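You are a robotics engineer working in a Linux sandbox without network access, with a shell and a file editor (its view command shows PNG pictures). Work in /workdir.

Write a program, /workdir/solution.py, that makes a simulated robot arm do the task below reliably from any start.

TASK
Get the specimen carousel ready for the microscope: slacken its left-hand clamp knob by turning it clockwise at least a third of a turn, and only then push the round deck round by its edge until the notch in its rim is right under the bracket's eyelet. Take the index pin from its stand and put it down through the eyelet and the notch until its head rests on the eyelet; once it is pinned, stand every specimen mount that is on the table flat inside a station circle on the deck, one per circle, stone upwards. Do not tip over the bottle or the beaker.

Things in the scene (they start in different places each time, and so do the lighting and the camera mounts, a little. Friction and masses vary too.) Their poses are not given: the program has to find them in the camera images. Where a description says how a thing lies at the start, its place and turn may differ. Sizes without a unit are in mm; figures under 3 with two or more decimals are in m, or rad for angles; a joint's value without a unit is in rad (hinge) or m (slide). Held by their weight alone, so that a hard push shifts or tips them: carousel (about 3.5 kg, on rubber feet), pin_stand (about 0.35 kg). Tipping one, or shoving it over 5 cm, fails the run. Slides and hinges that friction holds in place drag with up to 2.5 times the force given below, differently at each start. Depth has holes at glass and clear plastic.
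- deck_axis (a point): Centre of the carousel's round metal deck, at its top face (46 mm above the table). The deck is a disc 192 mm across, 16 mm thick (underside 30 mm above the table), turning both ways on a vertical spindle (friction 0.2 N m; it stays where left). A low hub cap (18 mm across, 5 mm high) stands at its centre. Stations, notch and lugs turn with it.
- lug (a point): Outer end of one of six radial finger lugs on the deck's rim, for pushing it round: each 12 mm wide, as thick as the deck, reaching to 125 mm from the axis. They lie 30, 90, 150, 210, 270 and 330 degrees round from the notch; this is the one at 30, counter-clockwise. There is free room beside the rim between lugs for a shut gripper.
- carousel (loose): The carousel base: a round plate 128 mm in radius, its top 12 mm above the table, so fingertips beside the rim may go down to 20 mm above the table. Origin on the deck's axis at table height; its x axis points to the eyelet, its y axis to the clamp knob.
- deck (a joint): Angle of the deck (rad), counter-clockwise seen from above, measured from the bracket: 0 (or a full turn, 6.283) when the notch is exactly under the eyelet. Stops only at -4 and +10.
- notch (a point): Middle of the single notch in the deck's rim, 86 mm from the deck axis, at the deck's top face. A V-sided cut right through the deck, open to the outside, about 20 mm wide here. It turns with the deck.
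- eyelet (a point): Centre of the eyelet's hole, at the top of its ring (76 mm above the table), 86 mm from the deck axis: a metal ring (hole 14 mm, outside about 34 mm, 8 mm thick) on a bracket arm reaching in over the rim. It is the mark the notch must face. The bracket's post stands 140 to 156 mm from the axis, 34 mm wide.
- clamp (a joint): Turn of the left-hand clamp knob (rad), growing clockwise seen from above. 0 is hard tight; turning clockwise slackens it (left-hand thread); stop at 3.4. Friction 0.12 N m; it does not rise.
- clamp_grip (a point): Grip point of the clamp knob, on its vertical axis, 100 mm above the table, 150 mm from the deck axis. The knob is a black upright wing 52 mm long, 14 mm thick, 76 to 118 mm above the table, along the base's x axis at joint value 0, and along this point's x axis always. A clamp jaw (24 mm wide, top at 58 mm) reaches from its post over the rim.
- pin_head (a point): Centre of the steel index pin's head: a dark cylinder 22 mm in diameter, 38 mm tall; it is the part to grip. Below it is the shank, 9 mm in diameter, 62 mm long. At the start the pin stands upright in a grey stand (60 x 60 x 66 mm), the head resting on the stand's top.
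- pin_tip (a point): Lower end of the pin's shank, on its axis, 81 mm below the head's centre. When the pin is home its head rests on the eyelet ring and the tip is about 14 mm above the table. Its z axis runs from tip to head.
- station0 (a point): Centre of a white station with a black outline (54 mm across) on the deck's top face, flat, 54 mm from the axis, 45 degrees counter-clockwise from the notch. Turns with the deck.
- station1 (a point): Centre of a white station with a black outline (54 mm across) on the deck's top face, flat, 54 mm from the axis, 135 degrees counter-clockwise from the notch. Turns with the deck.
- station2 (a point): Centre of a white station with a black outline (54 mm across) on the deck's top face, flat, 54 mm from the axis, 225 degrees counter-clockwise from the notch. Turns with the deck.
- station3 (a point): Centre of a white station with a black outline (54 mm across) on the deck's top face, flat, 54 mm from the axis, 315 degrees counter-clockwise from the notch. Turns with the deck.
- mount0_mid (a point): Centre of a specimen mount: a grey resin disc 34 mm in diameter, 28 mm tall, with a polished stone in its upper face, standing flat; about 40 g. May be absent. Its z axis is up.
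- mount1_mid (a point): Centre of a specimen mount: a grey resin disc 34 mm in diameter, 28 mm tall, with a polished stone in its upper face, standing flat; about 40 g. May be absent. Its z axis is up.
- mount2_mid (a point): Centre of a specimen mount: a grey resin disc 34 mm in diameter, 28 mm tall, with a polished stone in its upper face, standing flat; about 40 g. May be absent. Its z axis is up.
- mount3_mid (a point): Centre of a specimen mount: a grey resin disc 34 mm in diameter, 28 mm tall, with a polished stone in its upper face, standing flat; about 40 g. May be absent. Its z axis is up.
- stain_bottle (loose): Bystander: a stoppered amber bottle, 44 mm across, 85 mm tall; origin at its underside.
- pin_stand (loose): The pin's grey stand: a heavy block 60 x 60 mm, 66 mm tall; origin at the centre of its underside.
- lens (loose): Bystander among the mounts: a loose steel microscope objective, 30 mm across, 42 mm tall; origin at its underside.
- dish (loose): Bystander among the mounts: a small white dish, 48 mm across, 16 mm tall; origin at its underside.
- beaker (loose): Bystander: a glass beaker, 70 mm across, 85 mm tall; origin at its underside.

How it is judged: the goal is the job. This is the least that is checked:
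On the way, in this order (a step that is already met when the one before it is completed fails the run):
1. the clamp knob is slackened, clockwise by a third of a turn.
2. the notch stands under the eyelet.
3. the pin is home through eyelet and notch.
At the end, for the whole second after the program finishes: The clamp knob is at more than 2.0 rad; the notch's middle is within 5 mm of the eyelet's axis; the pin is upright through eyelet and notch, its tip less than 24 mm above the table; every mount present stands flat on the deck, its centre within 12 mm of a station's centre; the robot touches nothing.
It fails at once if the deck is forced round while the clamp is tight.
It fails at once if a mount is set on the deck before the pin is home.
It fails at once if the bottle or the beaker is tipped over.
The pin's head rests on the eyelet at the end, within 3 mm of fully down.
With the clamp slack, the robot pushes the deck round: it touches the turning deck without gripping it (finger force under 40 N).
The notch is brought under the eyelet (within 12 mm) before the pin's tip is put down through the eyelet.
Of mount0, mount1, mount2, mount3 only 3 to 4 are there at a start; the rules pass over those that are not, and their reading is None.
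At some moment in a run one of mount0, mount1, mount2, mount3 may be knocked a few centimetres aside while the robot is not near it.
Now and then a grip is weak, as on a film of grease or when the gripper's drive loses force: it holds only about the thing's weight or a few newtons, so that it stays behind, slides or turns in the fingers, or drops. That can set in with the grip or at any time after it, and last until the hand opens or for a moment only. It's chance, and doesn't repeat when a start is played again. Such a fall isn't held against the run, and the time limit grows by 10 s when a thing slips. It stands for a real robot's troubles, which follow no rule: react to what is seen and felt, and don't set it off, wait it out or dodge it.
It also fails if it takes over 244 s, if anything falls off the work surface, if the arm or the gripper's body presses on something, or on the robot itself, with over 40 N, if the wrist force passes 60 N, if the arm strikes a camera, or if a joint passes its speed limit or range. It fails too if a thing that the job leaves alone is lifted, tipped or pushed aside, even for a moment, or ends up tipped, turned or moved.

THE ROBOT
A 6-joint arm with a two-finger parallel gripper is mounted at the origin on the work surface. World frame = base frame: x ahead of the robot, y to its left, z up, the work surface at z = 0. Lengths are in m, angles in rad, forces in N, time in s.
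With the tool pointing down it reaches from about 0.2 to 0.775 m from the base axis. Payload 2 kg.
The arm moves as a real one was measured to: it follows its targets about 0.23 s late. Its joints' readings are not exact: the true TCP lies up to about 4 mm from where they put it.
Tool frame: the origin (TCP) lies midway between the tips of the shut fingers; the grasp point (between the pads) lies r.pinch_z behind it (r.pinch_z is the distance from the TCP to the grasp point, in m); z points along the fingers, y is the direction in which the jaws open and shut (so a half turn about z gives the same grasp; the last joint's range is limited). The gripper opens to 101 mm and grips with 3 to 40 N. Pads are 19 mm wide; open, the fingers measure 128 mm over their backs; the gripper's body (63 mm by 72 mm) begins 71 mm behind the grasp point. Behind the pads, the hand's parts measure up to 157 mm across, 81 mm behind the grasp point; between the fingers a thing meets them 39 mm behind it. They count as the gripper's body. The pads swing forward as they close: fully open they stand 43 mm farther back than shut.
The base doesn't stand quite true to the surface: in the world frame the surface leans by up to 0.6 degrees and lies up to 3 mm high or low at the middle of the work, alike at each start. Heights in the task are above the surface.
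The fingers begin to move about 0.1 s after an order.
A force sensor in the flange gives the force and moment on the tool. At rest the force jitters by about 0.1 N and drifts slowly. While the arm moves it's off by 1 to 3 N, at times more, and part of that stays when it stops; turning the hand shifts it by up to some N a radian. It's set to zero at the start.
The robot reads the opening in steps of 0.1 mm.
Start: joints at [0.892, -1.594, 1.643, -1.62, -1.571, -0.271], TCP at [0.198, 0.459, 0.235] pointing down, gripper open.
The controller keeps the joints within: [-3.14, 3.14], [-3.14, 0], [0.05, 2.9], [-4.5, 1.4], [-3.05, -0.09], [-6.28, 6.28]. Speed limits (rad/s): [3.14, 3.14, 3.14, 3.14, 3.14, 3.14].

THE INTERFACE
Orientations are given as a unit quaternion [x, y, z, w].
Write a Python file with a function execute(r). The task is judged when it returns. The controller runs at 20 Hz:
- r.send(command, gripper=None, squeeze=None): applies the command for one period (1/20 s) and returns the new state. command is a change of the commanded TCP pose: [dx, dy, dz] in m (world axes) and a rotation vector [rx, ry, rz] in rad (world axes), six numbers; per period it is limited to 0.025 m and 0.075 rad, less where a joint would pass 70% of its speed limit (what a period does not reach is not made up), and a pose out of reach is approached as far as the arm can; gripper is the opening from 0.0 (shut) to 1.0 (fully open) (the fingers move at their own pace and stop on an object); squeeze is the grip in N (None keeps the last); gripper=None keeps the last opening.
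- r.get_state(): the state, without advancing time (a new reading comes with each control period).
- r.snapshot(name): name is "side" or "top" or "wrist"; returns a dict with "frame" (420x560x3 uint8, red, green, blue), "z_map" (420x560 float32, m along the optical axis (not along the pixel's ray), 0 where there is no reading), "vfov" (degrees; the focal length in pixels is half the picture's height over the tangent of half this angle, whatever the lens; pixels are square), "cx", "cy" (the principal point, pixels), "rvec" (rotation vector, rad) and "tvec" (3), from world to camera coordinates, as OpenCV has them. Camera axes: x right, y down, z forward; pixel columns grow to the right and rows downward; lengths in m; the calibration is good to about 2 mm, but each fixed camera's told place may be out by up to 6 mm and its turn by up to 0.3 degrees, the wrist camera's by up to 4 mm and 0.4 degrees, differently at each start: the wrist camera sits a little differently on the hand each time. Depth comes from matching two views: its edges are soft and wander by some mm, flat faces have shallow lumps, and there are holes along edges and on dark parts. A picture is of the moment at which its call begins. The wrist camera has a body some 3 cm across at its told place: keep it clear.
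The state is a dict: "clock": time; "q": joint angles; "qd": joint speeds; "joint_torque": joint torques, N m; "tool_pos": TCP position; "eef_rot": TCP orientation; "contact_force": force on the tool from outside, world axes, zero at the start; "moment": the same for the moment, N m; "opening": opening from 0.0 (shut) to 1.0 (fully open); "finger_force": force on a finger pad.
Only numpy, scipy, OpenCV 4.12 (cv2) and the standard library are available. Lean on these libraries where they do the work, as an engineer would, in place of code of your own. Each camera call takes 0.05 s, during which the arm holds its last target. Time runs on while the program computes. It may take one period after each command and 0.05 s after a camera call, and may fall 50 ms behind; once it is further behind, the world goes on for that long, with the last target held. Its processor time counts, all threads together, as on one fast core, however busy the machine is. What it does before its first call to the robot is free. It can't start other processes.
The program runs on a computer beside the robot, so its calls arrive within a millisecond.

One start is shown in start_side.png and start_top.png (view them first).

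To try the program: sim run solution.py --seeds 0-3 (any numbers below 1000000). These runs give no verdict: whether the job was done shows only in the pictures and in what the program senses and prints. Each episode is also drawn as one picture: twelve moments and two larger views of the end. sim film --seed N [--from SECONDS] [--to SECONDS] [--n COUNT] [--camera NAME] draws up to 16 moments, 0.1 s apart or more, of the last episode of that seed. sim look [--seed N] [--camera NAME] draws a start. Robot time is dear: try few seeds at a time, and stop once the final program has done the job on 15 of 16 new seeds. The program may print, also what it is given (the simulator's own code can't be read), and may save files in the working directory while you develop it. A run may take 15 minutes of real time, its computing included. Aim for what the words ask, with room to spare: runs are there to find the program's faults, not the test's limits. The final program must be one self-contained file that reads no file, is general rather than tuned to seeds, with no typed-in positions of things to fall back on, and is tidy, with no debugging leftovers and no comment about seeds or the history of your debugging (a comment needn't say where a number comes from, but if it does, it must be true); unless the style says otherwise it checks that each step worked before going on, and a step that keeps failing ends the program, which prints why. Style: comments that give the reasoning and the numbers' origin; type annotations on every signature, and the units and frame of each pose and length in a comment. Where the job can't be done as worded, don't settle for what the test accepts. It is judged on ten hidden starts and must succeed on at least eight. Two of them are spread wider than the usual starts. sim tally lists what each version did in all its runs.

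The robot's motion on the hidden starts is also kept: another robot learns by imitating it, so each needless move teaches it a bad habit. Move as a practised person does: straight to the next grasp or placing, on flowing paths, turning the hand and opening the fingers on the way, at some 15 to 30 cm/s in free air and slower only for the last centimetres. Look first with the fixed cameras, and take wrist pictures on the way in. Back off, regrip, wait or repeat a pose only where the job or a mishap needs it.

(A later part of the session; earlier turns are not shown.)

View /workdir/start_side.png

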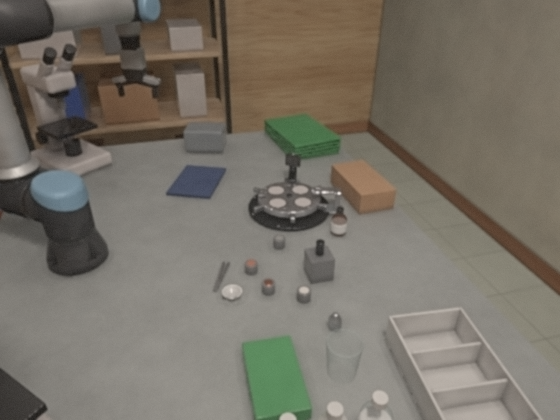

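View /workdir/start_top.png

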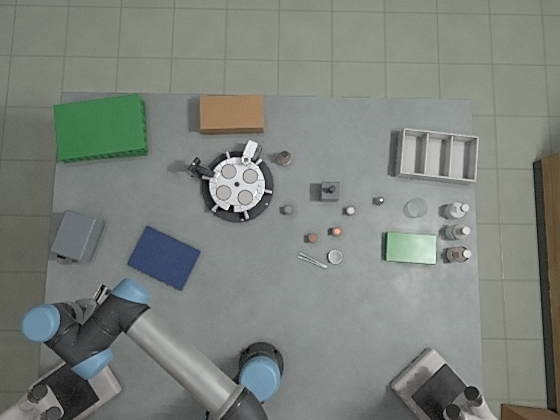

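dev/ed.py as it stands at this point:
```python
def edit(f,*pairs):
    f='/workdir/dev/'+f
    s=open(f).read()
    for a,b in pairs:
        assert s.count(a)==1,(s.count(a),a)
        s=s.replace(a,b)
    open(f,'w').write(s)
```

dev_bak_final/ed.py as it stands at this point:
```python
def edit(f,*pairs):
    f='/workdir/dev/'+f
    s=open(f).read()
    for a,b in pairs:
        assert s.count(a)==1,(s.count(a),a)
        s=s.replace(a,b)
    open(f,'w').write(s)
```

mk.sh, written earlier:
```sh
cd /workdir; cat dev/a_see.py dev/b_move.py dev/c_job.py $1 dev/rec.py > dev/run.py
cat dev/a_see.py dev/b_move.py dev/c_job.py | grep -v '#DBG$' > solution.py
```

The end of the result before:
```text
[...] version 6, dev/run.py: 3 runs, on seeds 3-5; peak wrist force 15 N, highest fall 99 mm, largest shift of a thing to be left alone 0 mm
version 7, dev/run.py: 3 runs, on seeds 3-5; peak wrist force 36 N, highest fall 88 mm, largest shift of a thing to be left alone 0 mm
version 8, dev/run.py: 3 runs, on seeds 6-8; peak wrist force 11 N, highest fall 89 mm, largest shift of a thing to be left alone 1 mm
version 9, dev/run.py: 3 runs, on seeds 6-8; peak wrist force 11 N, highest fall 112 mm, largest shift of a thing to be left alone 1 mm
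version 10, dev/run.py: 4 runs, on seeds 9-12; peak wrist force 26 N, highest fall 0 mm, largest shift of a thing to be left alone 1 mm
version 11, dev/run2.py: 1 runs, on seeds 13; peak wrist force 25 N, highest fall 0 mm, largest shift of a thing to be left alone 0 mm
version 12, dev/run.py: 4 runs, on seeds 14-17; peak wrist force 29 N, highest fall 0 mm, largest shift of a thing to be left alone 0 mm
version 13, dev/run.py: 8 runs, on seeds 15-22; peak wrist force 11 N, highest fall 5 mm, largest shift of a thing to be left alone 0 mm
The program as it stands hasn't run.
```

```bash
cd /workdir && sed -n 1459p solution.py
```

```text
        end = arm.stroke(np.r_[(0, 0, 0.04) - 0.04 * hand_turn(*arm.goal[3:]).apply([0, 0, 1]), 0, 0], LIFT_SPEED)
```

```bash
cd /workdir && python3 - <<'EOF'
import sys; sys.path.insert(0,'dev')
from ed import edit
edit('c_job.py',("""        end = arm.stroke(np.r_[(0, 0, 0.04) - 0.04 * hand_turn(*arm.goal[3:]).apply([0, 0, 1]), 0, 0], LIFT_SPEED)
""","""        away = np.array([0, 0, 0.04]) - hand_turn(*arm.goal[3:]).apply([0, 0, 0.04])
        end = arm.stroke(np.r_[away, 0, 0], LIFT_SPEED)
"""))
EOF
sh dev/mk.sh; md5sum solution.py; sim run solution.py --seeds 100-103
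```

```text
6f706e436846e4296e2adf08f2671483  solution.py
seed 100: ran (52.13 s, 0.08 s of it while the program computed)
  peaks (forces smoothed over 0.04 s; joint_speed as a share of its limit): {'wrist_N': 7.23, 'joint_speed': 0.39}
  printed:
    a mount has been knocked aside
    Done: clamp slack, deck pinned, every mount in a station.
seed 101: ran (48.41 s, 0.06 s of it while the program computed)
  peaks (forces smoothed over 0.04 s; joint_speed as a share of its limit): {'wrist_N': 8.36, 'joint_speed': 0.43}
  printed:
    a mount has been knocked aside
    Done: clamp slack, deck pinned, every mount in a station.
seed 102: ran (52.96 s, 0.06 s of it while the program computed)
  peaks (forces smoothed over 0.04 s; joint_speed as a share of its limit): {'wrist_N': 8.47, 'joint_speed': 0.5}
  printed:
    a mount has been knocked aside
    loading a mount: the load slipped out of the fingers
    loading a mount: the load slipped out of the fingers
    Done: clamp slack, deck pinned, every mount in a station.
seed 103: ran (48.71 s, 0.11 s of it while the program computed)
  peaks (forces smoothed over 0.04 s; joint_speed as a share of its limit): {'wrist_N': 9.4, 'joint_speed': 0.39}
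  printed:
    pinning the deck: the load slipped out of the fingers
    a mount has been knocked aside
    Done: clamp slack, deck pinned, every mount in a station.
seed 100 drawn, picture: /workdir/pics/film_78_100.png
seed 101 drawn, picture: /workdir/pics/film_78_101.png
seed 102 drawn, picture: /workdir/pics/film_78_102.png
seed 103 drawn, picture: /workdir/pics/film_78_103.png
4 run
```

View /workdir/pics/film_78_100.png

View /workdir/pics/film_78_101.png

View /workdir/pics/film_78_102.png

View /workdir/pics/film_78_103.png

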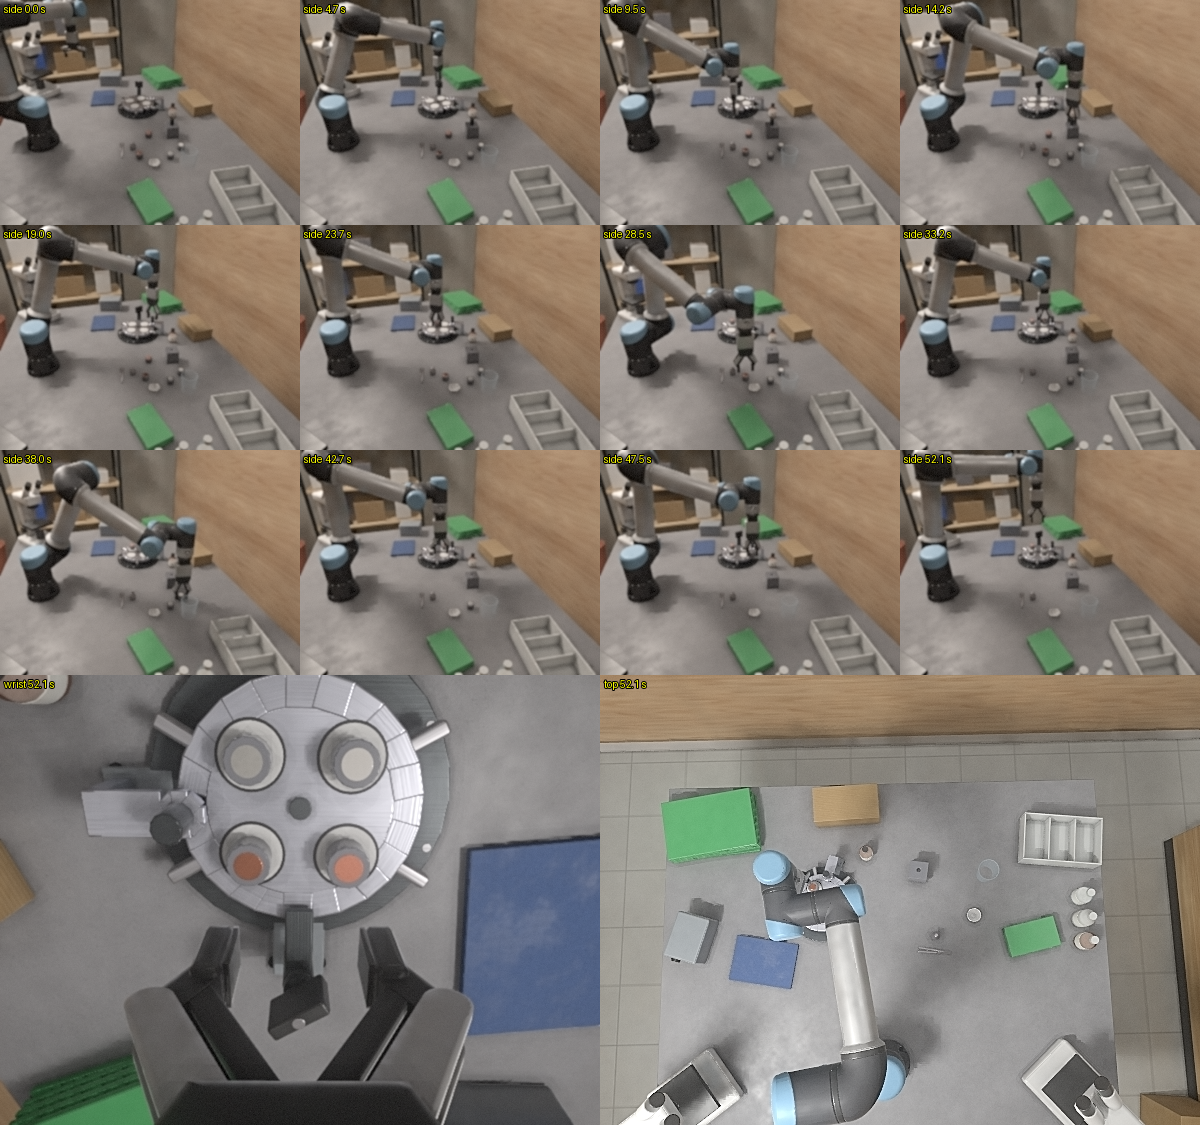

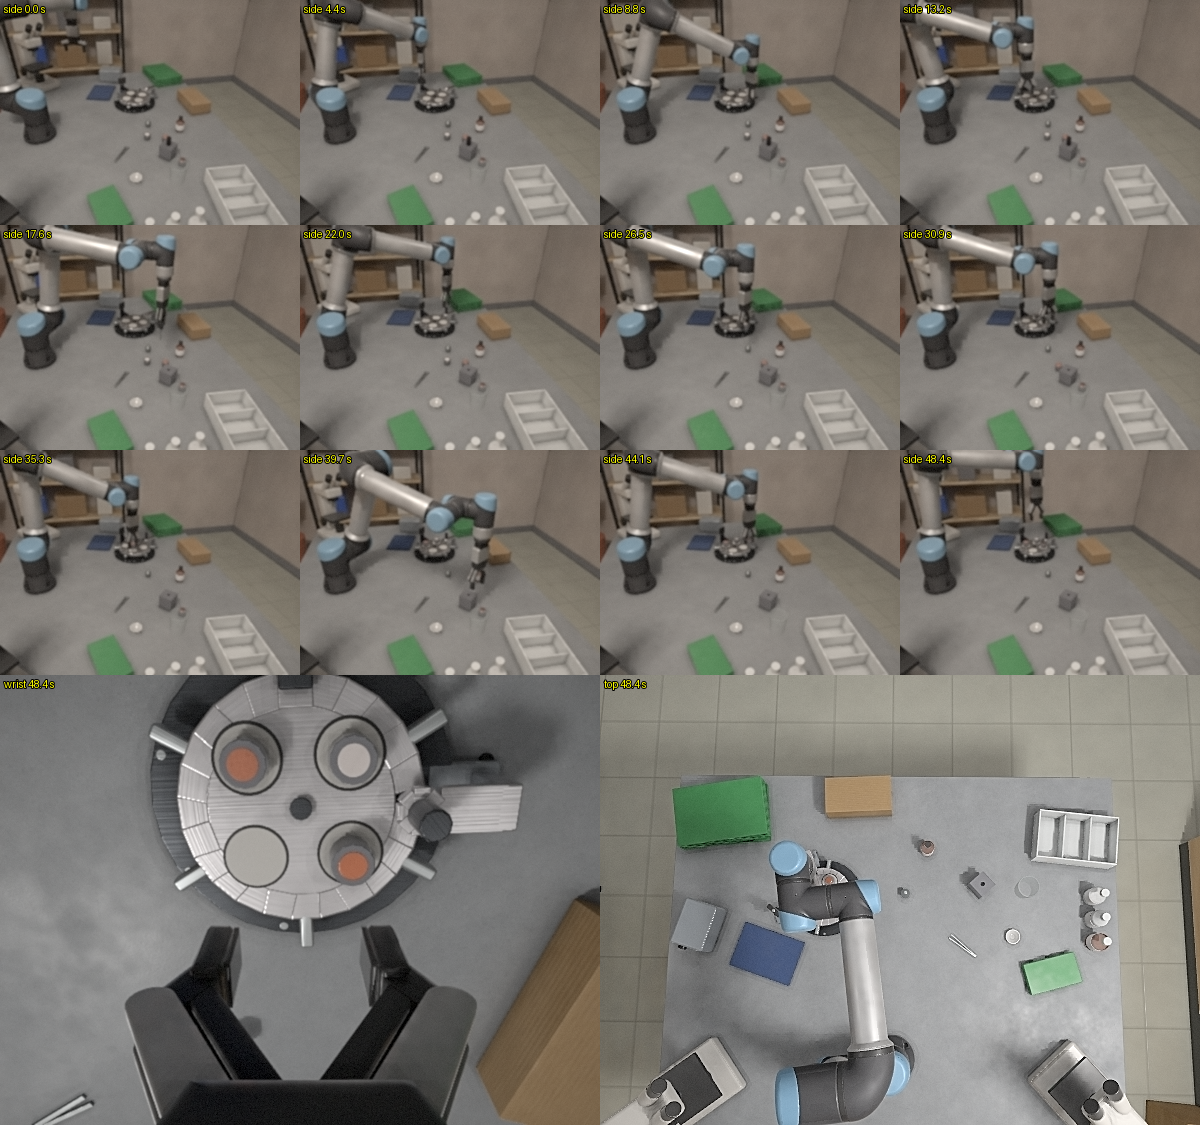

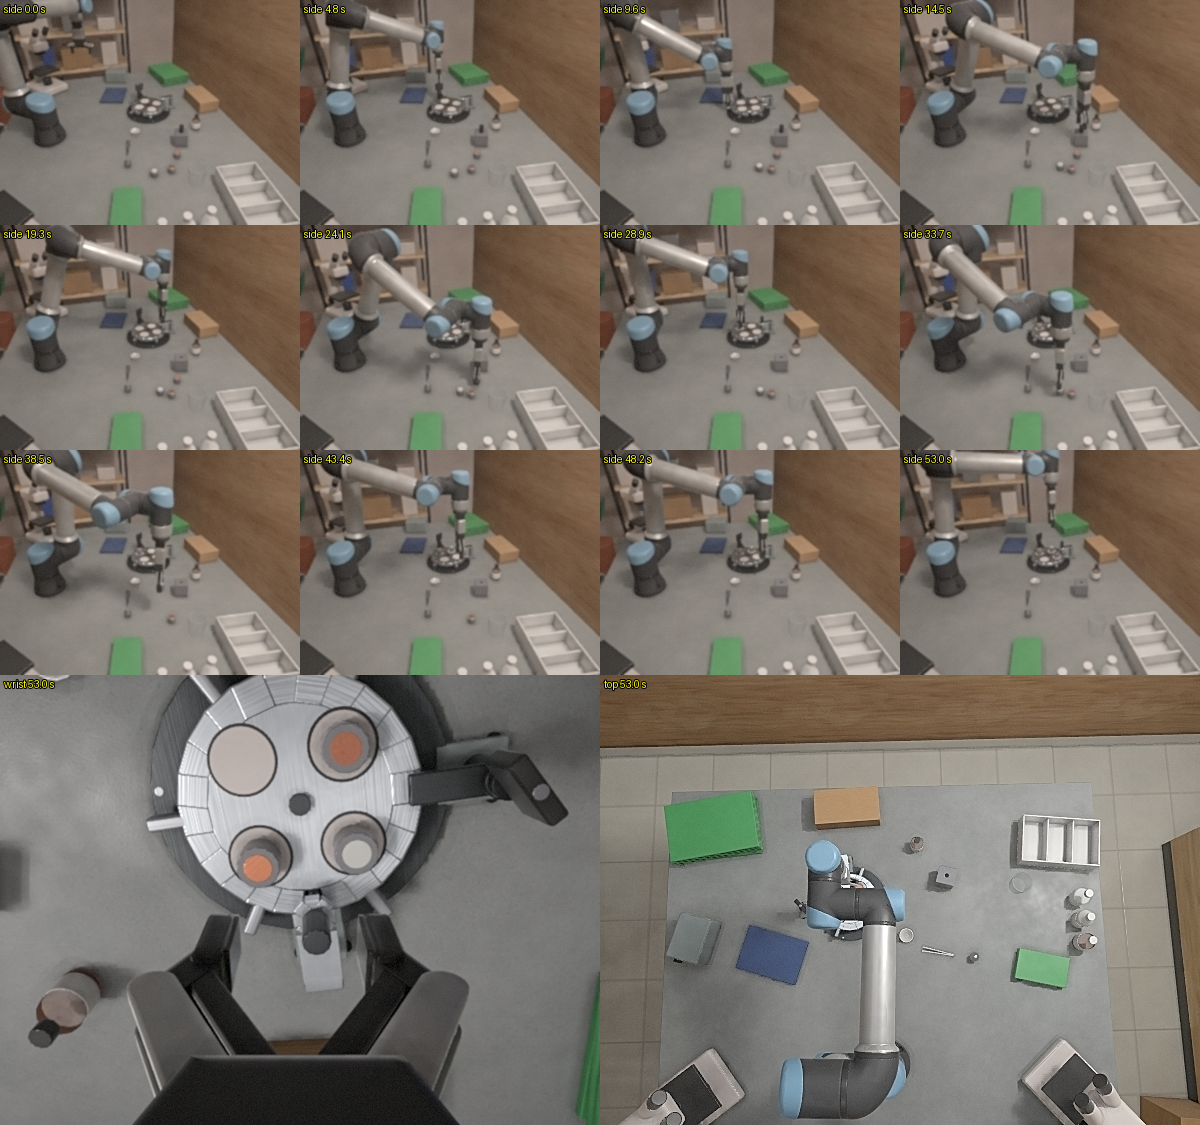

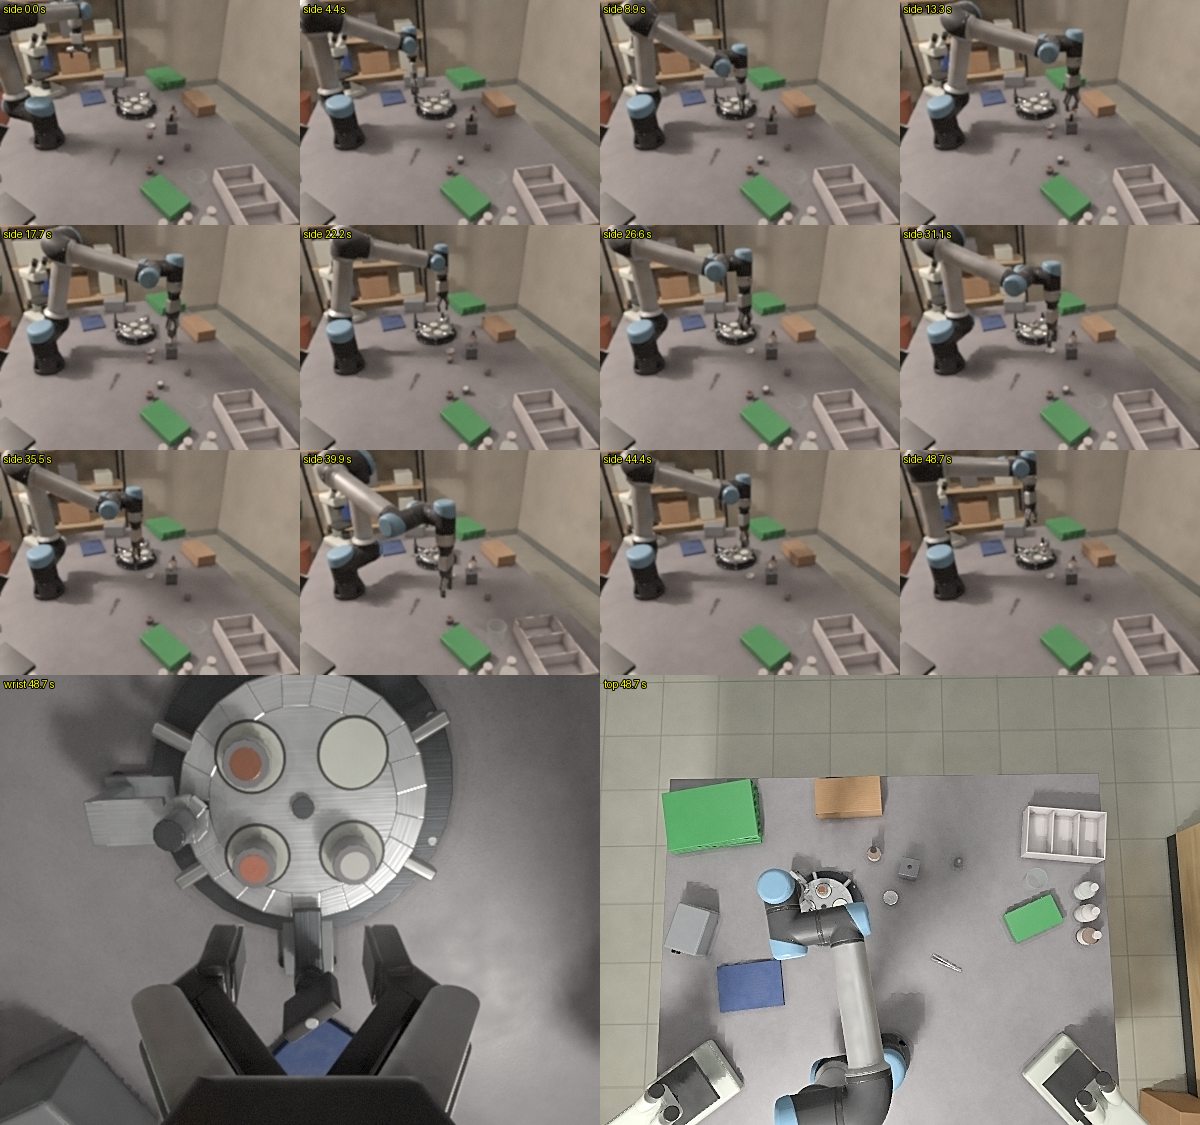

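```bash
cd /workdir && sim run solution.py --seeds 104-107
```

```text
seed 104: ran (49.16 s, 0.06 s of it while the program computed)
  peaks (forces smoothed over 0.04 s; joint_speed as a share of its limit): {'wrist_N': 8.05, 'joint_speed': 0.48}
  printed:
    a mount has been knocked aside
    Done: clamp slack, deck pinned, every mount in a station.
seed 105: ran (58.1 s, 0.05 s of it while the program computed)
  peaks (forces smoothed over 0.04 s; joint_speed as a share of its limit): {'wrist_N': 7.37, 'joint_speed': 0.5}
  printed:
    a mount has been knocked aside
    Done: clamp slack, deck pinned, every mount in a station.
seed 106: ran (43.41 s, 0.06 s of it while the program computed)
  peaks (forces smoothed over 0.04 s; joint_speed as a share of its limit): {'wrist_N': 10.44, 'joint_speed': 0.43}
  printed:
    Done: clamp slack, deck pinned, every mount in a station.
seed 107: ran (45.6 s, 0.05 s of it while the program computed)
  peaks (forces smoothed over 0.04 s; joint_speed as a share of its limit): {'wrist_N': 8.27, 'joint_speed': 0.51}
  printed:
    Done: clamp slack, deck pinned, every mount in a station.
seed 104 drawn, picture: /workdir/pics/film_82_104.png
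seed 105 drawn, picture: /workdir/pics/film_82_105.png
seed 106 drawn, picture: /workdir/pics/film_82_106.png
seed 107 drawn, picture: /workdir/pics/film_82_107.png
4 run
```

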